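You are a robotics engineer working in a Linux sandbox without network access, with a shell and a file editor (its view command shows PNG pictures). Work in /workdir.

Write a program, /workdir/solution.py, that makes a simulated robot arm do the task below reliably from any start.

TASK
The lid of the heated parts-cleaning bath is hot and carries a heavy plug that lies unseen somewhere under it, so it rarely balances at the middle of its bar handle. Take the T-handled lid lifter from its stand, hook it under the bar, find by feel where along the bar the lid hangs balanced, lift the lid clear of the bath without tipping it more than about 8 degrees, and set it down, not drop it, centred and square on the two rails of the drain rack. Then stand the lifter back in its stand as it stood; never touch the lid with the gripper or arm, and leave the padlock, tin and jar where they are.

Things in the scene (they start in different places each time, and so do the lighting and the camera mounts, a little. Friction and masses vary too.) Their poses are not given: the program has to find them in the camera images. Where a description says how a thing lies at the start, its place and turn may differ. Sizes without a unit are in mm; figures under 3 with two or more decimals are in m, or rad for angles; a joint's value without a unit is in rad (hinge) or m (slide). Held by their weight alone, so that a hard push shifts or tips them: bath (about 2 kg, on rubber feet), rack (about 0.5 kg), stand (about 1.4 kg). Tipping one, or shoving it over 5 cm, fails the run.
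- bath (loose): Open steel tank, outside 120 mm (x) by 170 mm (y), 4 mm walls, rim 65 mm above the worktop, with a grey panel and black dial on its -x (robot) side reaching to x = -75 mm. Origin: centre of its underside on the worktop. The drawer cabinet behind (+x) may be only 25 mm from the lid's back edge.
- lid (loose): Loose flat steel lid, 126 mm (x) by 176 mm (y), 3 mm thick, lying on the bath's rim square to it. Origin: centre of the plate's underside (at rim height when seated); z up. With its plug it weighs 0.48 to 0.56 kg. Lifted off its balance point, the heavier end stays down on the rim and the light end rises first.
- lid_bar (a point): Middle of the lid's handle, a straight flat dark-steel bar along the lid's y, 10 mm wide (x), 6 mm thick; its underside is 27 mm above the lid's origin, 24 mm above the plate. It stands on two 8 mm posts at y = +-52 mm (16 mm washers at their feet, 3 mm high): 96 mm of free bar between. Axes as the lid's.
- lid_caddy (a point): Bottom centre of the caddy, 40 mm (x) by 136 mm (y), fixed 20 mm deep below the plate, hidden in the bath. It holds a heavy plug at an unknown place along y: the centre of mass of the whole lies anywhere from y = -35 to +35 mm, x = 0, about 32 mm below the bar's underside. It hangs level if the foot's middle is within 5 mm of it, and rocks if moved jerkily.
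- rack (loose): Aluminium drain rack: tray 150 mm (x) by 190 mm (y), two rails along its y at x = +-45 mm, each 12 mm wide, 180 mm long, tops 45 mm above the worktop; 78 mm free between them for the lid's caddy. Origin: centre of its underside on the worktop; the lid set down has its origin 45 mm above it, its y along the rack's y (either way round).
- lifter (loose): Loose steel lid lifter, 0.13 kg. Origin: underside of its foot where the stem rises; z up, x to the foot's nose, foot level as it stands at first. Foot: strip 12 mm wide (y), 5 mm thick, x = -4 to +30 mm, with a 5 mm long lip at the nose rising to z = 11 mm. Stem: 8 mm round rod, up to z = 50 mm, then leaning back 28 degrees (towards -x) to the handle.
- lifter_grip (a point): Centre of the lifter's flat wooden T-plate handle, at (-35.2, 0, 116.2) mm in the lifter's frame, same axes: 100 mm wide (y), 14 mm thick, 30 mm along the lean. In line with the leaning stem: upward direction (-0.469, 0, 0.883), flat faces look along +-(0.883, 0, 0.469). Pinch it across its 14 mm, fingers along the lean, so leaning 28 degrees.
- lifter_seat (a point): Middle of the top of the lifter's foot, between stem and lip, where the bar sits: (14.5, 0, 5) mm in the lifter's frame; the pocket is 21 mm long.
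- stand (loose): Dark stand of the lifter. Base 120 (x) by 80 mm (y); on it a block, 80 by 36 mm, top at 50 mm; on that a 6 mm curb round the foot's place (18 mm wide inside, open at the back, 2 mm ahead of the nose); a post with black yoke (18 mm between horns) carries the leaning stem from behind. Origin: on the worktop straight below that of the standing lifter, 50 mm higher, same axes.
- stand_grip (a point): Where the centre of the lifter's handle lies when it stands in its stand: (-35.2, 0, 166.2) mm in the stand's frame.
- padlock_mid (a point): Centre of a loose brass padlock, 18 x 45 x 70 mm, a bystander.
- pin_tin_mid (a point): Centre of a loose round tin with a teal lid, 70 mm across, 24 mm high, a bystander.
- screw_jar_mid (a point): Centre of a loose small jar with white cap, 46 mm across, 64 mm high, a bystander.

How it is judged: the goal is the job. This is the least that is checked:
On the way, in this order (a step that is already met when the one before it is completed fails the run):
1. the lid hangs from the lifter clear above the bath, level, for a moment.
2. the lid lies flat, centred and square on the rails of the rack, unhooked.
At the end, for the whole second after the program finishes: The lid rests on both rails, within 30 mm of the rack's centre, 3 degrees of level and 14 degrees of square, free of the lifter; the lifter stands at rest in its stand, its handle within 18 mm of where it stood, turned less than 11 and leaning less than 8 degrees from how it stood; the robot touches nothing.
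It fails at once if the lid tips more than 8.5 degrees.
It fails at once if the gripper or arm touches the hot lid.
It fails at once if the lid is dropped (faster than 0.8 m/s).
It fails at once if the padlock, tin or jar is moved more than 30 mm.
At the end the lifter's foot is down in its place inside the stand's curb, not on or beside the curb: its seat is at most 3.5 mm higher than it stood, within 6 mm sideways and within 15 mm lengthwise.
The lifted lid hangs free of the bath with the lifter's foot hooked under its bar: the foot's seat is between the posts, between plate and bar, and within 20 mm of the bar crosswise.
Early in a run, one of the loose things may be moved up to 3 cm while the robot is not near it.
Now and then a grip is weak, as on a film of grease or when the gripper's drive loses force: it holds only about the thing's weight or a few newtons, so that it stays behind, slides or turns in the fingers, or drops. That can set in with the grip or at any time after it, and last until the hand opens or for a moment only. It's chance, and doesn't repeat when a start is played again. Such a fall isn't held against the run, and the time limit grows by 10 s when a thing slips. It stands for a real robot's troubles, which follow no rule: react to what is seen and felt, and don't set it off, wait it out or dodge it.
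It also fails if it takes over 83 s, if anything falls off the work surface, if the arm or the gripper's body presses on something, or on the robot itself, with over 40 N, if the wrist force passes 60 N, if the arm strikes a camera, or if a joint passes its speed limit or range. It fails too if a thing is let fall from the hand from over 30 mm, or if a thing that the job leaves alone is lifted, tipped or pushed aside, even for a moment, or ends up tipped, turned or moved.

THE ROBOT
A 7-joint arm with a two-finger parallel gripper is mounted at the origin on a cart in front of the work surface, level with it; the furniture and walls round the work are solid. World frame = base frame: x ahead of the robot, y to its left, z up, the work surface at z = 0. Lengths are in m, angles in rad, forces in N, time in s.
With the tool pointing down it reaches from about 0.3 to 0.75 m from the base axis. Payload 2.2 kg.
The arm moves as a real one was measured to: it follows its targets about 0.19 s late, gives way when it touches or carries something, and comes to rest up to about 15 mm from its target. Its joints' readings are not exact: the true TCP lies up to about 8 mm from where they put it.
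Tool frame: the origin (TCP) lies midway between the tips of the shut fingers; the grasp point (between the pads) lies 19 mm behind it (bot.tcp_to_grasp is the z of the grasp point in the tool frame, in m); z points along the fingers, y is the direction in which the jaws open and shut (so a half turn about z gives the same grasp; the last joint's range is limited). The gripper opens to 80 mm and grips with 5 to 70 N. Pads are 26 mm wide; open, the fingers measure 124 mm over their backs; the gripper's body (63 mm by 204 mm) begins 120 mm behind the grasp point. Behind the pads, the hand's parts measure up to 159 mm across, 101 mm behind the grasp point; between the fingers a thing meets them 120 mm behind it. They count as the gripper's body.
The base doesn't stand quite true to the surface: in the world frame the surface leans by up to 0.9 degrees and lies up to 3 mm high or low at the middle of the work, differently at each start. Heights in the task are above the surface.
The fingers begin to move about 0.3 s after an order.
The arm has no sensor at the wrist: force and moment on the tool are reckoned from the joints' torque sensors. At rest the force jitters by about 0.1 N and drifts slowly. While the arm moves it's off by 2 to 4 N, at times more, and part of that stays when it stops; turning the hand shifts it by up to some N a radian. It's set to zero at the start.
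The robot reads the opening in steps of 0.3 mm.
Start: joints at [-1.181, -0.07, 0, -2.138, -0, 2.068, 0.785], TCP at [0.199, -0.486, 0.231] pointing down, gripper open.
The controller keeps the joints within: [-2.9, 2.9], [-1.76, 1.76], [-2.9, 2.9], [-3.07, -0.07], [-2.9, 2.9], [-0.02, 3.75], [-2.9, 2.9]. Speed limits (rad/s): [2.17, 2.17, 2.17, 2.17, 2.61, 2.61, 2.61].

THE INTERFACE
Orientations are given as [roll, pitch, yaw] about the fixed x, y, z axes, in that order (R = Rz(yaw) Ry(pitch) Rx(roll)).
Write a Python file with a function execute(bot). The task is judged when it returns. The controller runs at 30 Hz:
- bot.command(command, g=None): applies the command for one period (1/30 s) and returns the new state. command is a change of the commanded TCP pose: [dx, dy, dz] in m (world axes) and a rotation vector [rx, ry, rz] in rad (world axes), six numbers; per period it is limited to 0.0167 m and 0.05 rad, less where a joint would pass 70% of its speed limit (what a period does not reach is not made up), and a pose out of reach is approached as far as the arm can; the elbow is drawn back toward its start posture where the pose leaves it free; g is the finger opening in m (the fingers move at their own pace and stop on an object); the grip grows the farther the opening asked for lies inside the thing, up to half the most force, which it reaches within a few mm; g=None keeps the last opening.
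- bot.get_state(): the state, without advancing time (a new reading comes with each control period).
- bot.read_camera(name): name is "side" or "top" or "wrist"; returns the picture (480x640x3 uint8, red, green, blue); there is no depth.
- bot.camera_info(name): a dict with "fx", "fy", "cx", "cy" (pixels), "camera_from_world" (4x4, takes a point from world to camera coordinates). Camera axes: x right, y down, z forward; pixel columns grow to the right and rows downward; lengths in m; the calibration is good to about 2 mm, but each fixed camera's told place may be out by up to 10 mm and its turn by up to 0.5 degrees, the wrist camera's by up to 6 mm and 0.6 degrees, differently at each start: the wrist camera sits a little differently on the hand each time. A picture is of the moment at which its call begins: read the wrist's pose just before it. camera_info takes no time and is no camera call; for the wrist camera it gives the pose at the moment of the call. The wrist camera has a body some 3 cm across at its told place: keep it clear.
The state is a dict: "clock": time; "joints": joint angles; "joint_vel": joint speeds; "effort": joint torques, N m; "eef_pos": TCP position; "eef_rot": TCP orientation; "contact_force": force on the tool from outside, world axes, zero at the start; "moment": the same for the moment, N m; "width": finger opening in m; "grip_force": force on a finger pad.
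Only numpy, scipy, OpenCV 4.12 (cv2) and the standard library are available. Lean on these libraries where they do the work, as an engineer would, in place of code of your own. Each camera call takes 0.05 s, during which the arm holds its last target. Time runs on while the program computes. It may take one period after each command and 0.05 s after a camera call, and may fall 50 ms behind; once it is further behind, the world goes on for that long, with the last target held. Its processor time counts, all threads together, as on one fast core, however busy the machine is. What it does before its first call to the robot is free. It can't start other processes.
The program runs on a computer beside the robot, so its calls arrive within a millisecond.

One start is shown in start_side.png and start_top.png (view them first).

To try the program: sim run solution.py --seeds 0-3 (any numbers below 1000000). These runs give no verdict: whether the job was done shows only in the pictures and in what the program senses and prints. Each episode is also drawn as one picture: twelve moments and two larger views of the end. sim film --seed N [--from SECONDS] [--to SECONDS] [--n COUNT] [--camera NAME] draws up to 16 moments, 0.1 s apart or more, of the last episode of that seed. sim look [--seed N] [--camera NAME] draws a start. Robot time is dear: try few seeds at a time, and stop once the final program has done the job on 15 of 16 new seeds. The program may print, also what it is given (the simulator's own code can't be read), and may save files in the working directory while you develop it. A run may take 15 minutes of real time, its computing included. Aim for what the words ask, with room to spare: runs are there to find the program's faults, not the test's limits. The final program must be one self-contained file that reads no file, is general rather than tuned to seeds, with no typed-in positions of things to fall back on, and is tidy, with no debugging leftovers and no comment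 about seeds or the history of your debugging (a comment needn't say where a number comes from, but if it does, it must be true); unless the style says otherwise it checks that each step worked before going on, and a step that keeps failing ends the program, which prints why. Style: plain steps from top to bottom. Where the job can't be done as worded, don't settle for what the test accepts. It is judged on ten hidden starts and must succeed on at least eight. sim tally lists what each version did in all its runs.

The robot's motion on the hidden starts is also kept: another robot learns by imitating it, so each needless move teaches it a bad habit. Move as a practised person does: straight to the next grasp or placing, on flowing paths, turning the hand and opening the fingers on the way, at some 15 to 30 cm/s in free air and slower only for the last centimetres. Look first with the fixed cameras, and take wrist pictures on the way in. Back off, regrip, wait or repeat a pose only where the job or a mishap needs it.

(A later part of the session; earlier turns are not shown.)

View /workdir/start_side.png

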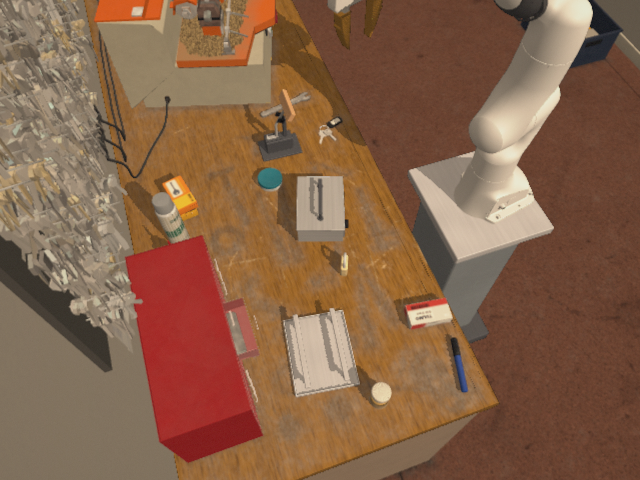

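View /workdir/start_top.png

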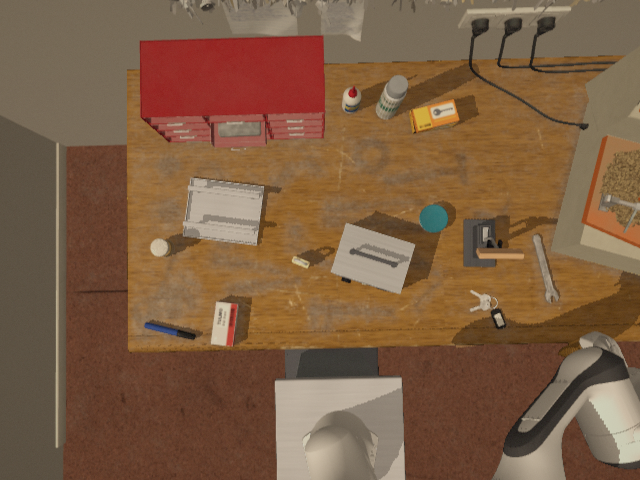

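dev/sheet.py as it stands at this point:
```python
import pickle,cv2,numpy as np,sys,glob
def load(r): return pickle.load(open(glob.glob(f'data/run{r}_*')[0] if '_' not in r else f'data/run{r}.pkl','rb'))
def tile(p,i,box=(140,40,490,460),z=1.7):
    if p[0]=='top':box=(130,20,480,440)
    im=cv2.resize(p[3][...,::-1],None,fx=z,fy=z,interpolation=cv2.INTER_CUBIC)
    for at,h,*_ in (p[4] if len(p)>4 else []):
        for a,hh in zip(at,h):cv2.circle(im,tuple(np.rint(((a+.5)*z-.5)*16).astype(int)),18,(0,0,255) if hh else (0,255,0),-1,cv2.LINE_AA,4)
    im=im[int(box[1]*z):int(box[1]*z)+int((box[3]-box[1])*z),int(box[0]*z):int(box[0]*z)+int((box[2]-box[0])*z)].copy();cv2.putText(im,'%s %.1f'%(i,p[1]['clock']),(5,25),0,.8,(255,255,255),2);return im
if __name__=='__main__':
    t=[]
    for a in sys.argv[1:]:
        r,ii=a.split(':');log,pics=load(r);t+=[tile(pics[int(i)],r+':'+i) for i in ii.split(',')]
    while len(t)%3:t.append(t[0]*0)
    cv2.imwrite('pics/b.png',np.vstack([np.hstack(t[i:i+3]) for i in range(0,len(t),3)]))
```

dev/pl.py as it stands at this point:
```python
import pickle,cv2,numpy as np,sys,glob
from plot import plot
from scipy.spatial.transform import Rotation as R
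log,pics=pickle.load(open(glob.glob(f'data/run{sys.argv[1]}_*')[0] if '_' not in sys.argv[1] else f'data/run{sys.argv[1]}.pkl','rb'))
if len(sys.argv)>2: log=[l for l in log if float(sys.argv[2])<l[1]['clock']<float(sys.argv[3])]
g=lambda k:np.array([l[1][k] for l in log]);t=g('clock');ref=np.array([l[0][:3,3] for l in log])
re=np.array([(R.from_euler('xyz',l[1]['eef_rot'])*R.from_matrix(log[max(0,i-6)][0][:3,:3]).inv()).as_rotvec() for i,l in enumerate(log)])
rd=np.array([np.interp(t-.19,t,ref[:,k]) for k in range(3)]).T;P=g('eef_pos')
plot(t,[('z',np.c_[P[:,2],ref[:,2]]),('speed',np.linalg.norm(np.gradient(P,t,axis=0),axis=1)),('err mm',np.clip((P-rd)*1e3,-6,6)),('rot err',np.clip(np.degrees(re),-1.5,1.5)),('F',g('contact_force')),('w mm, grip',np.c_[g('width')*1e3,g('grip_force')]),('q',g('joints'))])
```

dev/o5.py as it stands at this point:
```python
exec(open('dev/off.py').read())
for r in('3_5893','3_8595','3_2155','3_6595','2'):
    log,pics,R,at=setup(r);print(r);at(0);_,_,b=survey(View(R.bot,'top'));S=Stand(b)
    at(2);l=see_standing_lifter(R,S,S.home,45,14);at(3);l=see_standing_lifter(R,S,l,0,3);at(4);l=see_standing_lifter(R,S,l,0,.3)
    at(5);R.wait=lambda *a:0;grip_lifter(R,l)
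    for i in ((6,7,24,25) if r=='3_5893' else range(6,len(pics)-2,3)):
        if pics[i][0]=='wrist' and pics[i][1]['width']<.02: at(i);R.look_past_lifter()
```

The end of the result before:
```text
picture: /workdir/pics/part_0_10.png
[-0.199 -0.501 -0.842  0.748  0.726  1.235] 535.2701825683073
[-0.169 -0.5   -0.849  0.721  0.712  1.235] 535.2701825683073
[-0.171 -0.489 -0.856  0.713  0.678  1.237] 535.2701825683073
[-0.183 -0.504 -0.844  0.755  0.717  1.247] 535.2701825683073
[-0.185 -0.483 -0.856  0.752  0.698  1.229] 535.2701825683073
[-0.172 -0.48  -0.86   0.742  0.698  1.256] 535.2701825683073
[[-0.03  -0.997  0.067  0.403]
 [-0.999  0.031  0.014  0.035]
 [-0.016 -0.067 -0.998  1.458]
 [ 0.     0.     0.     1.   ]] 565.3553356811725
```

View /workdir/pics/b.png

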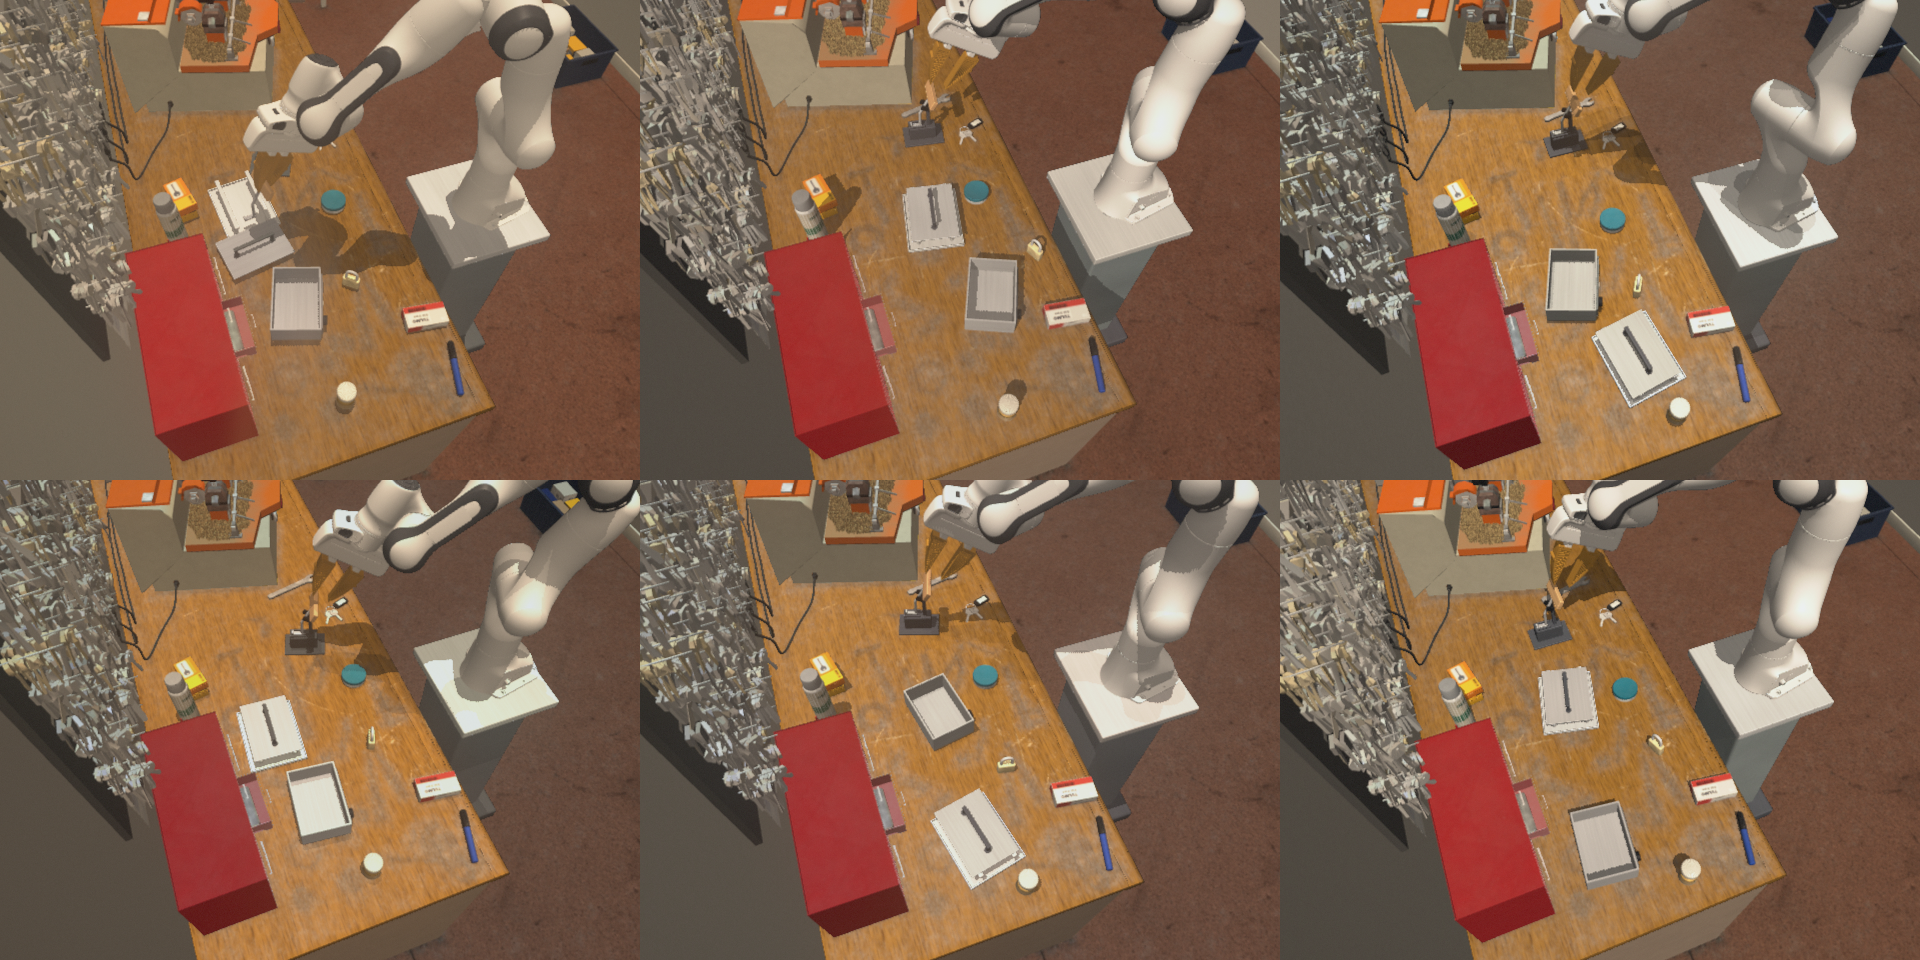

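```bash
cd /workdir && export OPENBLAS_NUM_THREADS=1; cat > dev/o7.py <<'E'
exec(open('dev/off.py').read())
for r in sys.argv[1:]:
    log,pics=load(r);print(r)
    ref=None
    for i,p in enumerate(pics):
        if p[0]!='wrist':continue
        f=[x for x in p[4] if len(x[0])==len(LID_EDGES)]
        if not f:continue
        T=f[-1][2];st=p[1];tool=pose(st['eef_pos'],Rotation.from_euler('xyz',st['eef_rot']).as_rotvec())
        if ref is None: ref=T
        F=np.mean([l[1]['contact_force'][2] for l in log if -.15<l[1]['clock']-st['clock']<=0])
        print('%2d %.1f'%(i,st['clock']),'lid',within(ref,T),' lifter in lid',within(T,tool@inv(PINCH)),'lz %.1f'%within(ref,tool@inv(PINCH))[2],'F %.1f'%F,'q1 %.2f'%st['joints'][0])
E
python3 dev/o7.py 5_8108 5_4759 5_1911 5_5475 5_5109 4_5893 4_6595 4_8502 4_9979
```

```text
5_8108
 8 7.6 lid [ 0.  0.  0. -0. -0. -0.]  lifter in lid [-30.7 -86.9  57.4  -0.1  -0.1  -1.8] lz 57.4 F -0.3 q1 -0.35
 9 7.8 lid [ 0.6  1.4  1.1 -0.1  0.  -0.1]  lifter in lid [-51.1 -26.9  53.5   0.1  -0.2  -1.4] lz 54.7 F -1.5 q1 -0.34
10 8.6 lid [ 0.6  2.3  1.3  0.   0.1 -0. ]  lifter in lid [-45.9  -1.2  11.5  -0.1   0.2  -0.1] lz 12.9 F 0.7 q1 -0.36
11 9.6 lid [0.8 1.8 1.3 0.2 0.1 0. ]  lifter in lid [-17.1   0.3   8.8  -0.1   0.   -0.1] lz 10.2 F -2.4 q1 -0.25
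12 11.1 lid [ 0.6  0.9  4.8 -0.9  1.2  0.2]  lifter in lid [-12.7   0.7  21.9   1.1  -1.   -0.1] lz 26.9 F -5.5 q1 -0.02
13 11.7 lid [-0.  -0.6  7.2 -2.5  1.2  0.1]  lifter in lid [-12.6   1.   22.    2.7  -0.9  -0.2] lz 29.3 F -5.5 q1 0.03
14 12.7 lid [ 1.1 -0.2  1.4  0.3  0.   0. ]  lifter in lid [-11.3   1.8  18.5  -0.2  -0.1   0. ] lz 19.9 F 0.8 q1 0.09
15 14.2 lid [-0.7  0.7  6.3  1.3  0.5 -0. ]  lifter in lid [-10.5  23.8  20.   -1.1  -0.5  -0.1] lz 26.9 F -5.0 q1 0.21
16 15.2 lid [-0.3  5.5 47.1 17.4  2.8 -1.6]  lifter in lid [-11.4  21.1  13.  -17.4  -2.9   1.4] lz 66.4 F -6.2 q1 0.26
5_4759
 8 8.1 lid [-0.  0.  0.  0. -0. -0.]  lifter in lid [ -9.7 -86.5  63.8  -0.2   1.    1. ] lz 63.8 F -0.3 q1 -0.28
 9 8.4 lid [ 2.2  2.6 -1.  -0.4  0.2 -0. ]  lifter in lid [-55.4 -24.   61.    0.9   0.9  -0.7] lz 60.3 F -0.5 q1 -0.24
10 9.2 lid [ 2.4  3.4 -1.5 -0.3  0.7  0.2]  lifter in lid [-45.6  -1.9  13.2  -0.1  -0.4  -0.2] lz 12.3 F 0.4 q1 -0.28
11 10.2 lid [ 3.   3.2 -1.3 -0.2  0.6  0.2]  lifter in lid [-18.    0.7   8.2   0.1   0.3   0.1] lz 7.1 F 1.3 q1 -0.30
13 13.3 lid [-0.1  1.5 -0.2 -0.   0.4 -1.1]  lifter in lid [-37.9   0.8  14.1  -0.8   0.2   0.9] lz 14.2 F -1.0 q1 0.05
22 24.4 lid [-3.  -1.6  1.1 -0.2 -0.  -1.3]  lifter in lid [  4.4 -77.9  60.3  -0.6  -0.2   3. ] lz 61.6 F 0.3 q1 -0.26
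23 24.8 lid [-1.2  1.1  0.5 -0.3  0.4 -1.2]  lifter in lid [-38.8 -19.3  57.5   0.1  -0.4   1.5] lz 58.4 F -0.7 q1 -0.24
24 25.5 lid [-1.1  1.  -0.1 -0.2  0.8 -1.1]  lifter in lid [-45.3  -2.   13.3  -0.1  -0.5  -0.3] lz 13.9 F -0.6 q1 -0.25
25 26.5 lid [-0.1  0.8 -0.3 -0.   0.9 -1. ]  lifter in lid [-18.4  -0.1   8.6  -0.1   0.2  -0. ] lz 8.6 F -0.4 q1 -0.25
26 27.9 lid [ 2.2  0.4  7.7 -5.2  0.7  0. ]  lifter in lid [-15.   -1.4  17.8   5.1   0.4  -0.9] lz 25.8 F -5.9 q1 -0.10
27 28.8 lid [ 1.3  0.4 -0.3  0.3  0.7 -0.2]  lifter in lid [-12.6  -0.1  16.6  -0.3   0.1  -0.9] lz 16.4 F 0.1 q1 -0.05
28 30.2 lid [ 1.4  1.6  4.3  1.2  0.9 -0.2]  lifter in lid [-12.9  17.3  18.5  -1.   -0.2  -0. ] lz 23.4 F -5.2 q1 0.08
29 31.2 lid [ 4.9  1.3 43.3  1.  -0.1 -0.3]  lifter in lid [-14.   17.8  21.5  -0.7   0.3   0. ] lz 65.1 F -5.1 q1 0.23
32 35.7 lid [ 169.4 -227.1  -28.     0.6    0.2   12.2]  lifter in lid [-35.7  17.    8.4   0.1   0.4   0. ] lz -19.3 F -1.0 q1 -0.05
5_1911
 8 7.8 lid [ 0.  0.  0. -0.  0.  0.]  lifter in lid [-36.4 -89.1  56.5  -0.3   0.8   2.7] lz 56.5 F -1.2 q1 -0.55
 9 8.1 lid [ 0.6  1.   1.1  0.1 -0.   0. ]  lifter in lid [-50.5 -27.9  55.   -0.3   0.6   0.2] lz 56.1 F -1.8 q1 -0.56
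10 8.8 lid [0.5 2.7 1.  0.2 0.1 0.1]  lifter in lid [-44.9  -4.1  12.4   0.   -0.   -0.4] lz 13.4 F -1.9 q1 -0.65
11 9.8 lid [0.4 2.1 1.2 0.3 0.  0.1]  lifter in lid [-17.    0.1   8.8   0.    0.1   0.1] lz 10.0 F -1.0 q1 -0.71
12 11.8 lid [-1.9  0.9  3.4  1.   0.2  0.3]  lifter in lid [-10.9   0.5  23.5  -0.6  -0.   -0.2] lz 26.9 F -6.8 q1 -0.42
13 12.3 lid [-1.3  1.2  6.7  3.4  0.1  0. ]  lifter in lid [-10.8   0.4  23.2  -3.2  -0.1   0. ] lz 30.0 F -7.4 q1 -0.36
14 13.2 lid [-1.   0.5  1.5  0.4 -0.1  0.1]  lifter in lid [-9.4 -0.5 18.7 -0.1 -0.  -0. ] lz 20.1 F -0.4 q1 -0.29
15 15.1 lid [-3.6 -0.1  3.2 -0.3  0.  -0.4]  lifter in lid [-10.7 -16.4  24.1   0.8   0.    0.4] lz 27.5 F -8.5 q1 -0.14
16 15.7 lid [-3.4 -0.2  6.1 -1.4  1.  -0.2]  lifter in lid [-10.6 -16.2  23.9   1.9  -0.9   0.2] lz 30.6 F -8.2 q1 -0.11
17 16.7 lid [-2.2 -0.8  1.7  0.5  0.  -0.2]  lifter in lid [-10.  -15.2  19.8  -0.2  -0.2   0.3] lz 21.4 F -1.6 q1 -0.10
18 18.1 lid [-3.6 -0.2  5.1 -0.4  1.1 -0.5]  lifter in lid [-11.4 -12.2  23.9   1.   -1.1   0.3] lz 29.3 F -8.1 q1 -0.03
19 18.7 lid [-3.9 -1.1  6.8 -0.4  1.1 -0.2]  lifter in lid [-11.5 -11.9  24.4   0.9  -1.    0. ] lz 31.5 F -8.1 q1 -0.01
20 19.6 lid [-3.8 -1.1 44.6 -0.7  1.7 -0.3]  lifter in lid [-11.1 -12.1  21.8   1.2  -1.8   0.1] lz 66.8 F -8.9 q1 0.04
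23 23.7 lid [-156.   187.3  -11.5    0.6   -0.1   28.8]  lifter in lid [-39.1 -14.3   9.6   0.4   0.1   0.1] lz -2.2 F -3.6 q1 0.30
5_5475
 8 7.6 lid [-0. -0.  0.  0. -0.  0.]  lifter in lid [ -58.8 -101.3   59.9   -0.1    0.6   -3.4] lz 59.9 F 0.5 q1 -0.25
 9 7.9 lid [ 1.3  1.   0.5 -0.3 -0.2 -0.2]  lifter in lid [-57.6 -29.6  57.4   0.4   0.5  -1.5] lz 57.9 F 0.2 q1 -0.26
10 8.7 lid [ 1.3  1.4  0.6 -0.3 -0.1 -0.1]  lifter in lid [-45.4   0.3  12.2   0.1   0.2  -0. ] lz 12.7 F 0.5 q1 -0.32
11 9.7 lid [ 1.5  0.8  0.9 -0.2 -0.2 -0.2]  lifter in lid [-17.    0.3   8.8  -0.    0.1   0. ] lz 9.7 F -1.5 q1 -0.18
13 13.2 lid [-1.7  1.2  1.5 -0.2 -0.2  1.2]  lifter in lid [-38.6   1.   14.1   0.1   0.   -1.2] lz 15.5 F -1.9 q1 0.23
22 23.6 lid [-2.7 -0.4  0.  -0.  -0.1  1.4]  lifter in lid [-55.8 -90.   62.4  -0.6  -0.1  -3.7] lz 62.4 F -1.0 q1 -0.24
23 24.0 lid [-1.9  0.7  1.4 -0.2 -0.1  1.2]  lifter in lid [-51.9 -21.2  59.1  -0.2  -0.4  -1.7] lz 60.5 F 0.0 q1 -0.26
24 24.6 lid [-2.1  1.2  1.2 -0.2  0.   1.2]  lifter in lid [-46.3  -1.8  13.2   0.1   0.1  -0.1] lz 14.5 F 0.9 q1 -0.29
25 25.6 lid [-1.6  0.5  1.3 -0.2 -0.   1.2]  lifter in lid [-17.5   0.3   9.2   0.1   0.1   0. ] lz 10.5 F -0.3 q1 -0.18
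26 27.1 lid [-1.1  2.9  7.1  3.1 -0.   1. ]  lifter in lid [-12.9  -1.2  20.4  -3.2   0.    0.2] lz 27.3 F -5.4 q1 0.05
27 27.9 lid [-2.5  0.5  1.5  0.2 -0.4  1.7]  lifter in lid [-10.7  -0.4  17.8  -0.5   0.3  -0.5] lz 19.2 F 0.6 q1 0.12
28 29.5 lid [-3.4 -0.8  5.2 -1.9 -0.2  2.1]  lifter in lid [-12.3 -20.3  20.3   2.1  -0.2  -0.4] lz 26.1 F -6.3 q1 0.20
29 30.3 lid [-3.6 -2.2  1.4  0.7 -0.8  1.7]  lifter in lid [-10.9 -18.2  17.8  -0.5   0.3   0.1] lz 18.8 F 1.0 q1 0.21
30 31.6 lid [-4.9 -2.1  5.4  0.8 -0.3  1.7]  lifter in lid [-11.8 -12.8  21.   -0.1  -0.4  -0. ] lz 26.2 F -6.4 q1 0.26
31 32.6 lid [-4.4 -2.3 43.7  0.1 -0.4  1.7]  lifter in lid [-12.3 -13.3  21.5   0.6  -0.6  -0.1] lz 65.1 F -6.3 q1 0.30
34 37.0 lid [  72.3 -231.4  -22.4    0.1   -0.4    3. ]  lifter in lid [-36.1 -15.    8.3   0.5  -0.3   0. ] lz -14.3 F 0.9 q1 0.11
5_5109
21 18.5 lid [ 0.  0.  0.  0. -0.  0.]  lifter in lid [-55.2 -86.1  61.4   1.    0.2  -8.1] lz 61.4 F -3.7 q1 -0.42
22 18.8 lid [ 1.7  0.9  1.4 -0.1 -0.1 -0.1]  lifter in lid [-51.9 -15.6  57.3   1.   -0.1  -2.5] lz 58.6 F -3.0 q1 -0.31
23 19.6 lid [ 2.9  1.5  1.6 -0.2 -0.  -0.1]  lifter in lid [-48.5  -0.2  12.    0.1   0.1  -0.1] lz 13.6 F -2.8 q1 -0.18
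24 20.6 lid [ 3.2  1.3  1.7 -0.1 -0.2 -0.1]  lifter in lid [-16.9   0.    9.1  -0.    0.1   0.1] lz 10.7 F -2.8 q1 -0.14
25 22.1 lid [ 2.   0.   6.6 -2.4  0.2 -0.3]  lifter in lid [-11.4   0.5  21.    2.3  -0.3   0.2] lz 27.6 F -8.9 q1 -0.11
26 22.9 lid [ 2.   1.6  1.8 -0.1 -0.2 -0.6]  lifter in lid [-10.1   0.2  17.7   0.1  -0.    0.4] lz 19.4 F -2.5 q1 -0.06
27 24.6 lid [ 0.2  0.   6.1 -1.1  0.9 -0.6]  lifter in lid [-11.6  17.5  20.9   1.   -1.1   0. ] lz 26.8 F -8.7 q1 -0.04
28 25.6 lid [ 1.1  0.3 45.1 -1.   0.7 -0.6]  lifter in lid [-11.9  17.5  22.    1.1  -1.1   0. ] lz 66.9 F -8.5 q1 -0.05
31 30.6 lid [ 88.4 343.5 -14.5   0.2  -0.4   1.8]  lifter in lid [-37.   18.2   9.4  -0.2   0.2  -0. ] lz -5.3 F -3.3 q1 0.30
4_5893
21 26.2 lid [-0.  0.  0.  0.  0. -0.]  lifter in lid [-41.9 -90.1  53.7  -1.    0.7  -0.5] lz 53.7 F -1.8 q1 -0.56
22 26.5 lid [ 0.9  0.7  1.1 -0.1 -0.  -0.1]  lifter in lid [-46.9 -32.5  49.9  -1.7   0.3  -1. ] lz 51.0 F -2.5 q1 -0.73
23 27.2 lid [ 1.7  1.3  1.6  0.1 -0.1 -0.2]  lifter in lid [-48.6  -1.2  12.5   0.7   1.   -0.1] lz 14.1 F -1.6 q1 -0.44
24 28.2 lid [ 2.   1.   2.   0.2 -0.2 -0.2]  lifter in lid [-17.    0.5   8.5  -0.1  -0.    0. ] lz 10.4 F -2.0 q1 -0.11
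25 29.6 lid [ 1.2 -2.1  9.4 -3.5  0.2 -0.1]  lifter in lid [-12.2   1.8  17.7   3.6  -0.4  -0.1] lz 27.0 F -5.6 q1 0.18
26 30.5 lid [ 1.  -1.5  2.4  0.3 -0.2 -0.2]  lifter in lid [-10.3   2.7  15.9  -0.1  -0.2   0.2] lz 18.3 F -0.7 q1 0.32
27 32.6 lid [-0.9 -0.8  6.3 -0.2  0.3 -0.4]  lifter in lid [-11.   19.9  19.7   0.5  -0.4   0.1] lz 25.9 F -8.6 q1 0.52
28 33.6 lid [ 0.8 -1.1 45.  -0.6 -0.6 -0.6]  lifter in lid [-11.8  20.3  21.8   1.    0.2   0.4] lz 66.5 F -7.4 q1 0.57
31 39.2 lid [ -11.  -426.2  -24.     0.4   -0.3   -6.3]  lifter in lid [-40.1  17.8   8.   -0.3   0.1  -0.3] lz -16.0 F -2.4 q1 -0.10
4_6595
 7 7.7 lid [-0.  0. -0.  0.  0.  0.]  lifter in lid [-11.1 -78.   57.1  -0.3   0.1   0.1] lz 57.1 F -1.7 q1 0.04
 8 8.1 lid [ 0.9  1.4  1.6 -0.2 -0.1 -0.1]  lifter in lid [-51.1 -21.8  53.8   0.3   0.   -1.1] lz 55.4 F -0.3 q1 0.12
 9 8.7 lid [ 0.7  2.3  1.8 -0.2  0.  -0.1]  lifter in lid [-45.   -2.   12.4   0.    0.2  -0.2] lz 14.2 F -0.5 q1 0.25
10 9.7 lid [ 0.7  1.8  1.7 -0.2 -0.  -0.2]  lifter in lid [-16.5   0.4   8.5   0.    0.1  -0. ] lz 10.2 F 0.4 q1 0.40
11 11.8 lid [-0.6  0.6  4.4 -1.   1.2 -0.2]  lifter in lid [-11.6   0.7  21.8   0.8  -1.2   0. ] lz 26.4 F -4.9 q1 0.61
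12 12.3 lid [-0.3  0.7  6.9 -1.2  1.2 -0.3]  lifter in lid [-11.5   0.9  22.    1.   -1.2   0.1] lz 29.2 F -5.3 q1 0.63
13 13.3 lid [-0.   1.1 43.9 -1.1  1.7 -0.2]  lifter in lid [-11.5   0.9  21.3   0.9  -1.8   0. ] lz 65.5 F -4.1 q1 0.68
16 18.0 lid [ 118.6 -288.7  -21.8   -0.4    0.     2.3]  lifter in lid [-38.    1.2   9.6   0.3   0.   -0.1] lz -12.2 F -0.2 q1 0.12
4_8502
 7 7.0 lid [ 0.  0.  0.  0.  0. -0.]  lifter in lid [ 10.4 -51.3  59.    0.3   1.3  -4.2] lz 59.0 F -2.5 q1 -0.21
 8 7.4 lid [ 0.3  1.1  0.8  0.1 -0.3 -0.1]  lifter in lid [-47.4  -9.9  57.8   0.    1.3  -1.9] lz 58.3 F -1.7 q1 -0.13
 9 8.1 lid [ 0.6  2.8  0.6  0.2 -0.4  0. ]  lifter in lid [-48.7  -3.2  12.8  -0.3   2.4  -0.2] lz 13.1 F -1.5 q1 -0.10
10 9.0 lid [ 0.7  3.   0.6  0.3 -0.2  0.1]  lifter in lid [-17.1  -0.4   8.4  -0.    0.1  -0.2] lz 8.9 F -1.1 q1 -0.10
11 10.5 lid [1.1 3.7 5.  2.1 0.1 0.1]  lifter in lid [-13.3  -0.1  20.3  -1.7  -0.1  -0.1] lz 25.3 F -7.0 q1 -0.11
12 11.3 lid [ 0.2  2.5  0.7  0.4 -0.   0.3]  lifter in lid [-9.8 -0.3 17.4 -0.1 -0.3 -0.3] lz 18.1 F -1.8 q1 -0.11
13 12.7 lid [ 0.7  2.5  5.  -2.6 -0.2  0.3]  lifter in lid [-13.  -11.3  20.    3.    0.2   0. ] lz 25.4 F -7.1 q1 -0.11
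14 13.5 lid [-0.5  3.3  0.5  0.4 -0.1 -0.1]  lifter in lid [-10.1 -12.6  17.5  -0.   -0.1   0.3] lz 17.9 F -1.9 q1 -0.11
15 14.8 lid [-0.3  5.4  4.4  2.6  0.1 -0.2]  lifter in lid [-12.9   0.3  20.4  -2.3  -0.1   0.3] lz 24.8 F -6.9 q1 -0.11
16 15.6 lid [-1.6  4.   0.4  0.5 -0.1 -0. ]  lifter in lid [-9.9  0.4 17.4 -0.   0.  -0.1] lz 17.8 F -1.2 q1 -0.11
17 16.8 lid [-1.5  5.4  4.4  1.7  0.3 -0.1]  lifter in lid [-13.   -1.   20.3  -1.2  -0.4  -0.1] lz 24.7 F -6.9 q1 -0.11
18 17.8 lid [-0.2  7.1 43.5  1.7 -0.2  0.1]  lifter in lid [-13.5  -1.1  21.4  -1.   -0.2  -0.1] lz 64.8 F -7.9 q1 -0.12
21 22.6 lid [ -4.  364.  -15.7   0.5  -0.4  -9.7]  lifter in lid [-38.3   1.9   9.   -0.1   0.3   0.2] lz -6.8 F -1.3 q1 0.28
4_9979
 7 8.1 lid [-0.  0.  0. -0.  0.  0.]  lifter in lid [-31.1 -96.4  55.5  -0.3  -0.2  -2. ] lz 55.5 F -1.2 q1 -0.25
 8 8.4 lid [ 1.1  1.1  1.  -0.  -0.1 -0.1]  lifter in lid [-48.6 -36.2  54.3  -0.3  -0.4  -1. ] lz 55.2 F -2.3 q1 -0.27
 9 9.1 lid [ 1.8  2.3  1.3  0.2 -0.2 -0. ]  lifter in lid [-47.2  -1.2  10.7   0.    0.8  -0.2] lz 11.9 F -1.2 q1 -0.08
10 10.1 lid [ 1.8  1.9  1.5  0.3 -0.2 -0.1]  lifter in lid [-16.7   1.    8.5  -0.    0.1  -0. ] lz 10.0 F -2.5 q1 0.16
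11 11.4 lid [ 2.5  0.4  8.2 -3.6 -0.   0.3]  lifter in lid [-13.    1.3  18.7   4.   -0.2  -0.3] lz 26.8 F -5.5 q1 0.38
12 12.2 lid [ 1.1 -0.3  1.5  0.5 -0.1 -0.3]  lifter in lid [-11.6   2.6  17.   -0.3  -0.1   0.3] lz 18.5 F -1.1 q1 0.47
13 13.8 lid [0.2 0.5 5.5 1.5 0.4 0.4]  lifter in lid [-11.5  20.8  19.5  -1.   -0.5  -0.8] lz 25.6 F -8.2 q1 0.61
14 14.8 lid [ 1.8  0.2 43.6  1.2  0.2  0.4]  lifter in lid [-12.6  21.1  21.3  -0.7  -0.5  -0.8] lz 65.4 F -6.1 q1 0.66
17 20.6 lid [ 205.4 -444.4  -26.7    0.2   -0.3   10.5]  lifter in lid [-35.6  17.8   8.    0.4   0.3   0.3] lz -18.9 F -0.7 q1 0.05
```

```bash
cd /workdir && export OPENBLAS_NUM_THREADS=1; cat > dev/sh2.py <<'E'
from sheet import *
t=[]
for a in sys.argv[1:]:
    r,ii=a.split(':');log,pics=load(r);t+=[tile(pics[int(i)],r+':'+i,(220,110,420,470),2.2) for i in ii.split(',')]
while len(t)%4:t.append(t[0]*0)
cv2.imwrite('pics/b.png',np.vstack([np.hstack(t[i:i+4]) for i in range(0,len(t),4)]))
E
python3 dev/sh2.py 5_4759:2,3,4,5 5_5475:4,5,11,12; python3 dev/pl.py 5_5109 3.5 11
```

View /workdir/pics/b.png

View /workdir/pics/a.png

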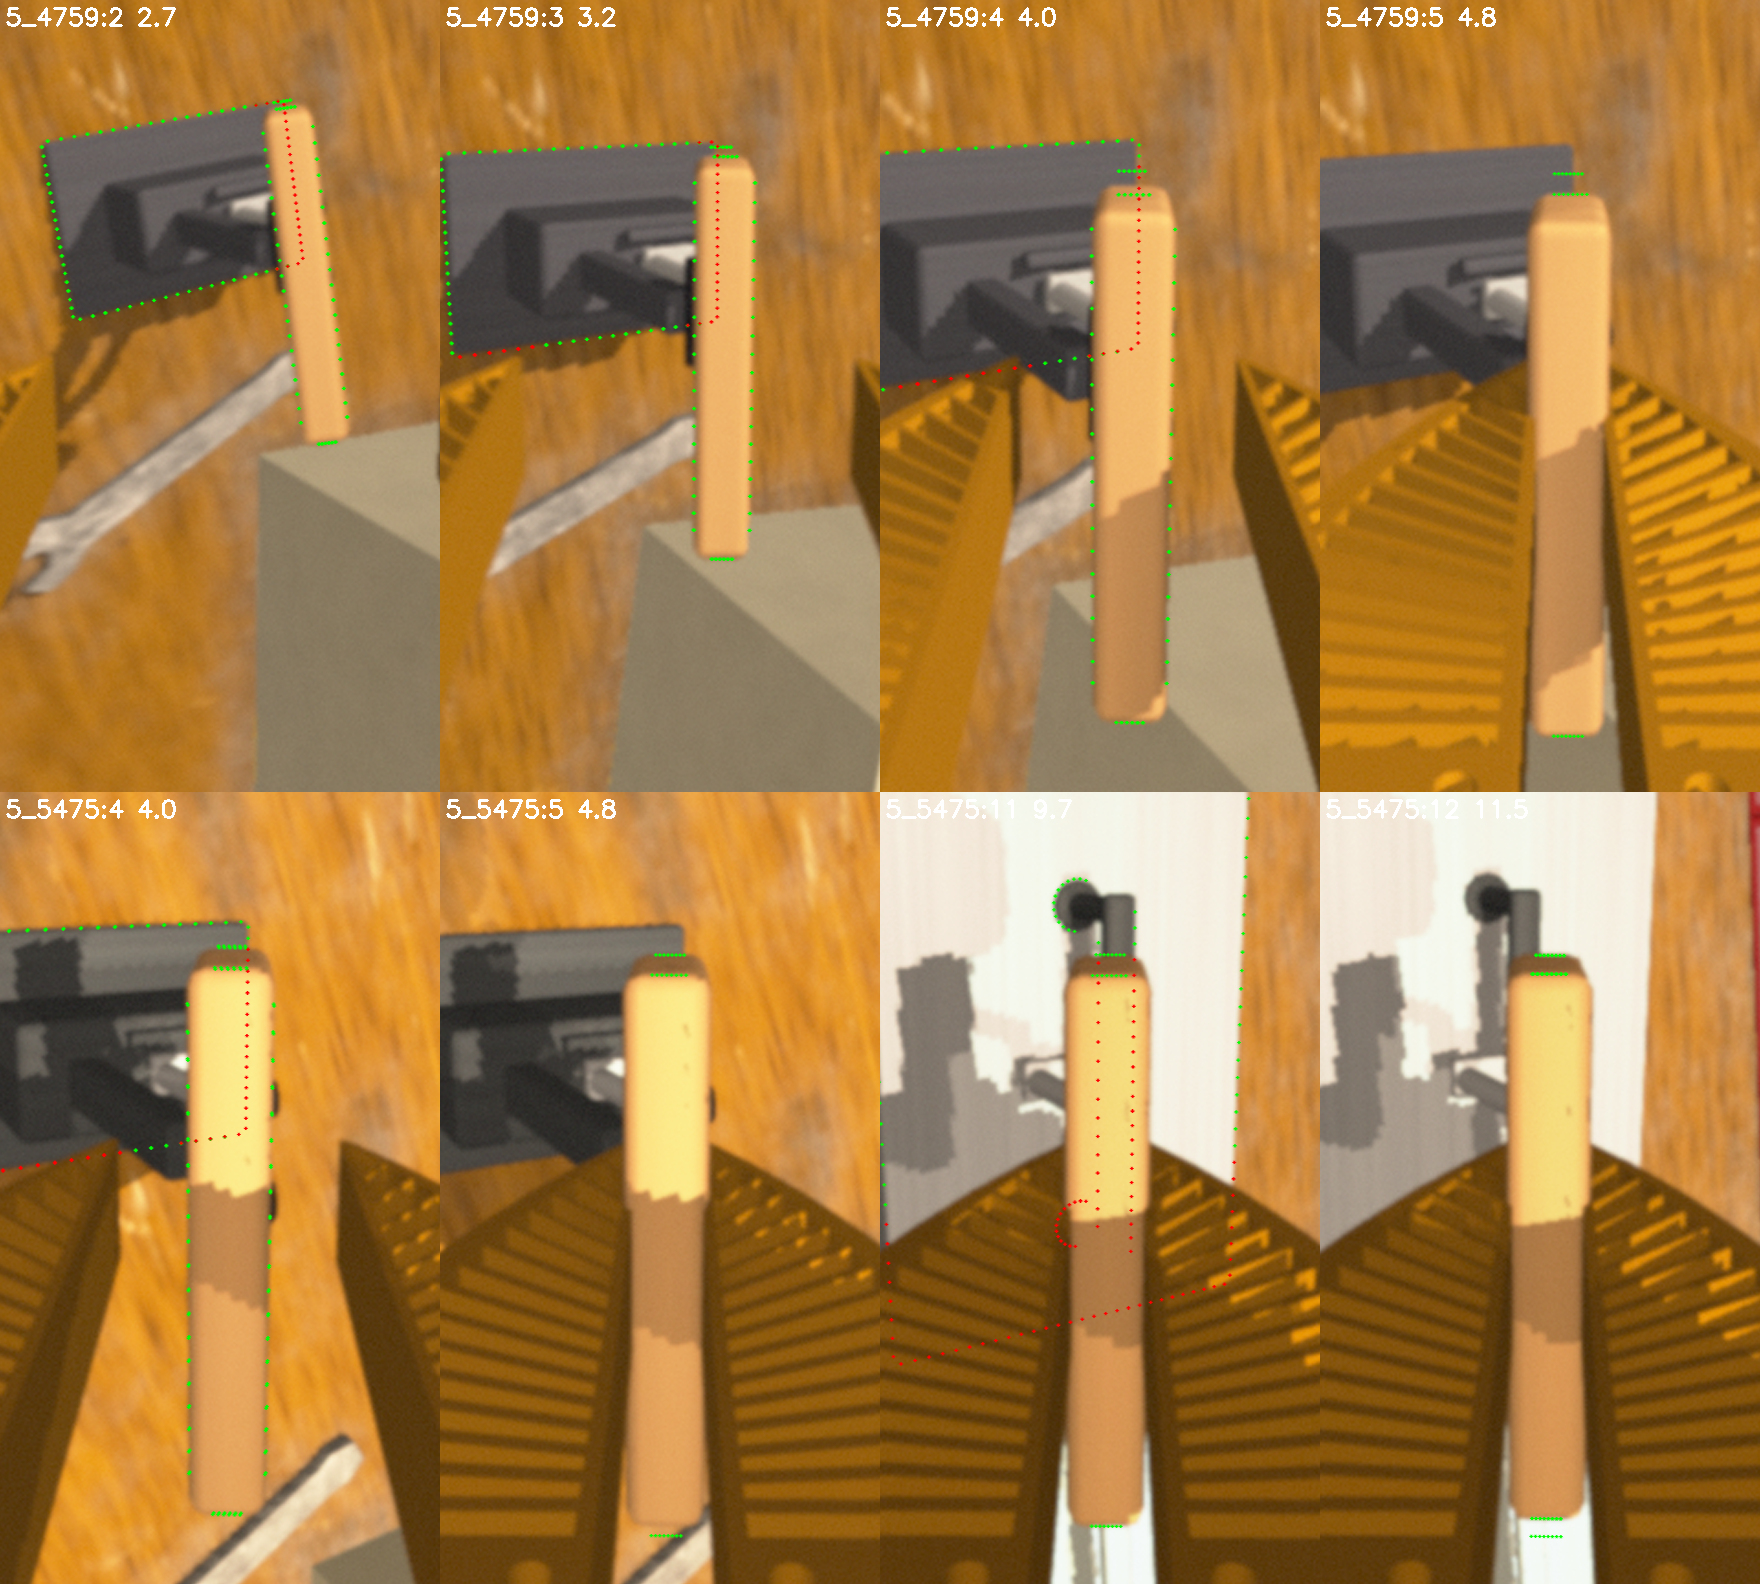

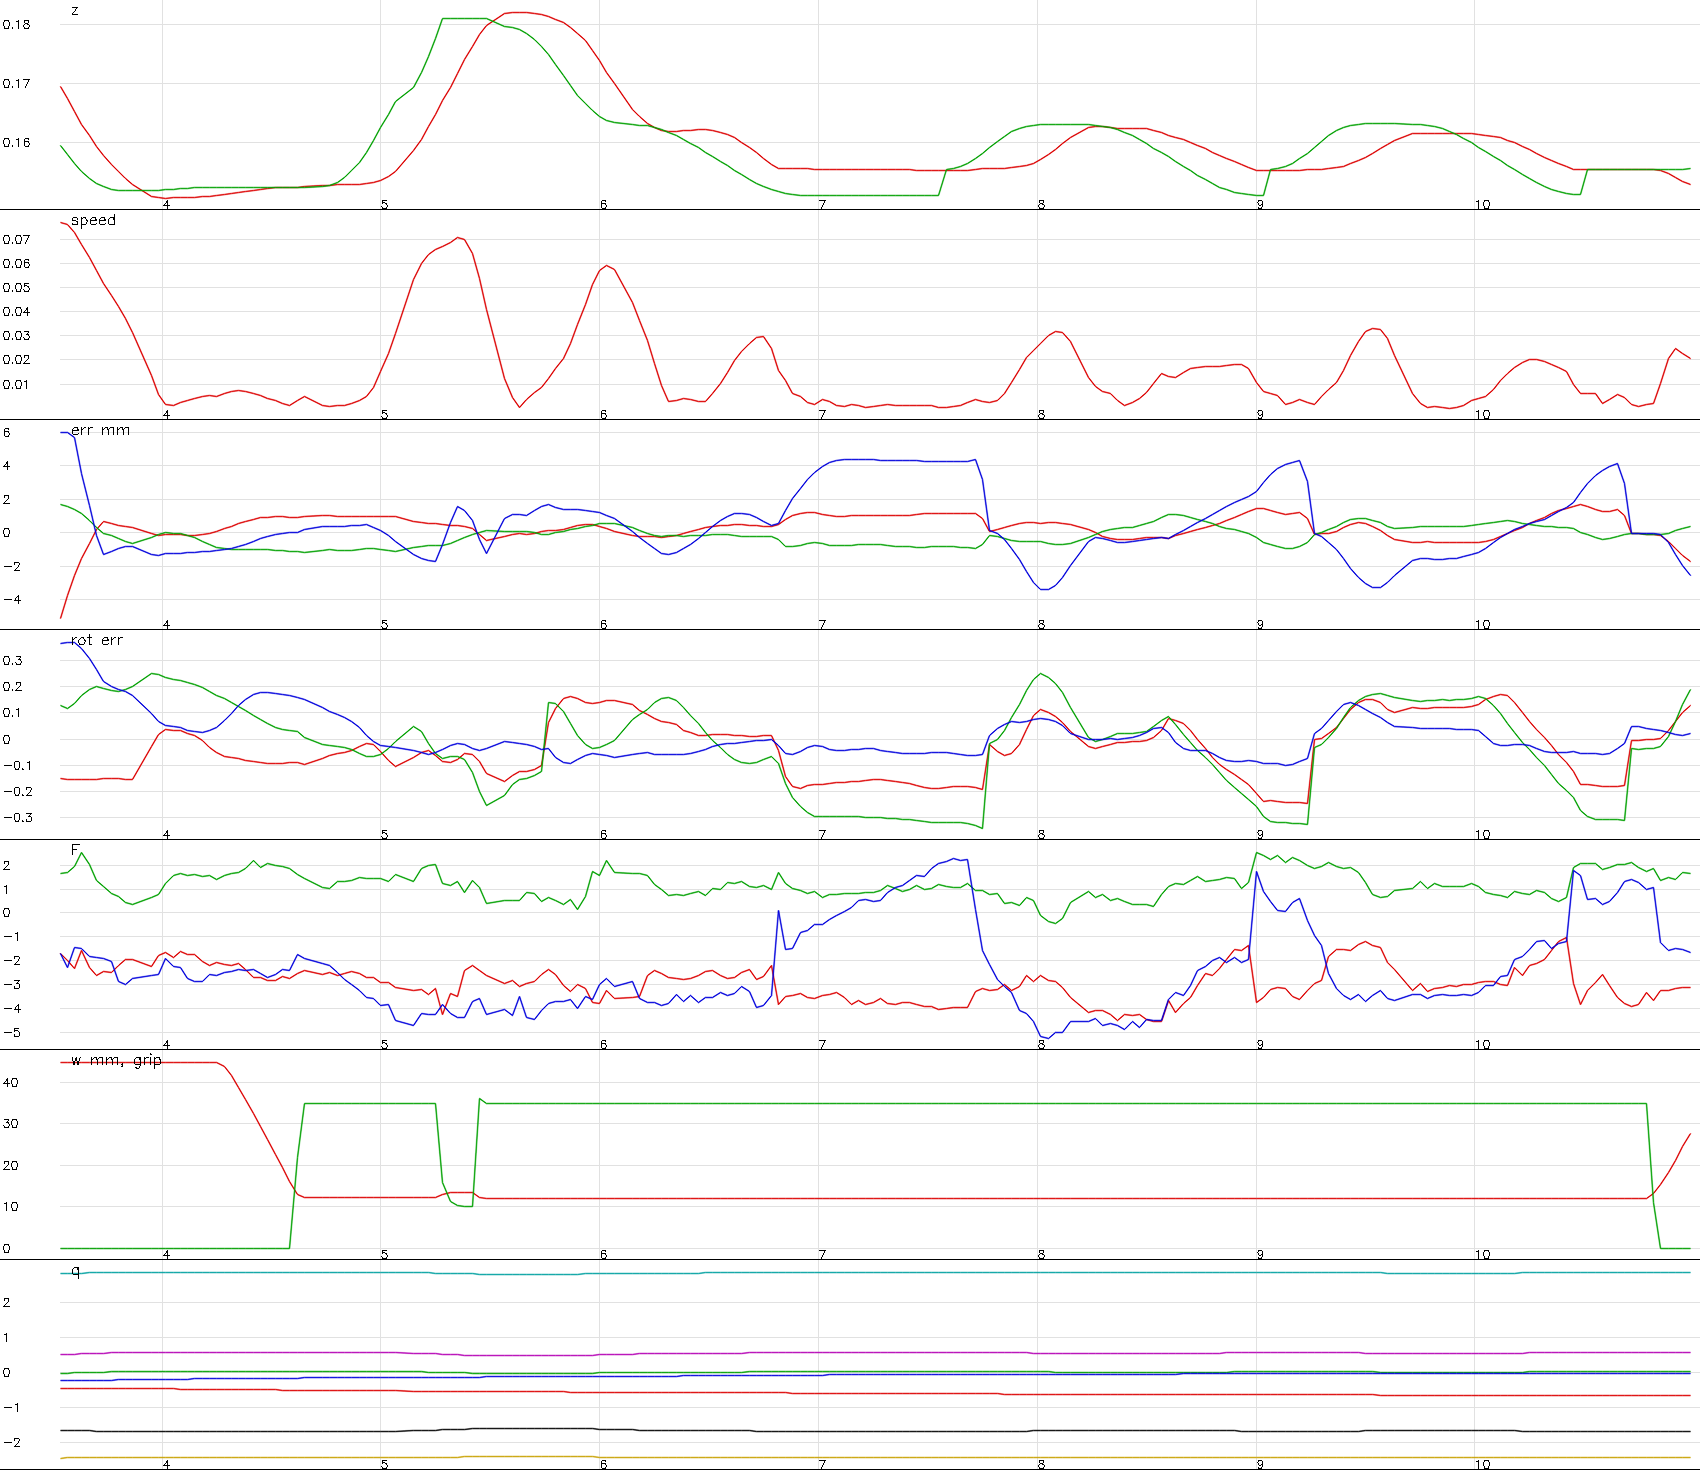

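```bash
cd /workdir && export OPENBLAS_NUM_THREADS=1; python3 dev/sh2.py 5_5109:4,5,7,8,10,12,13,14
```

View /workdir/pics/b.png

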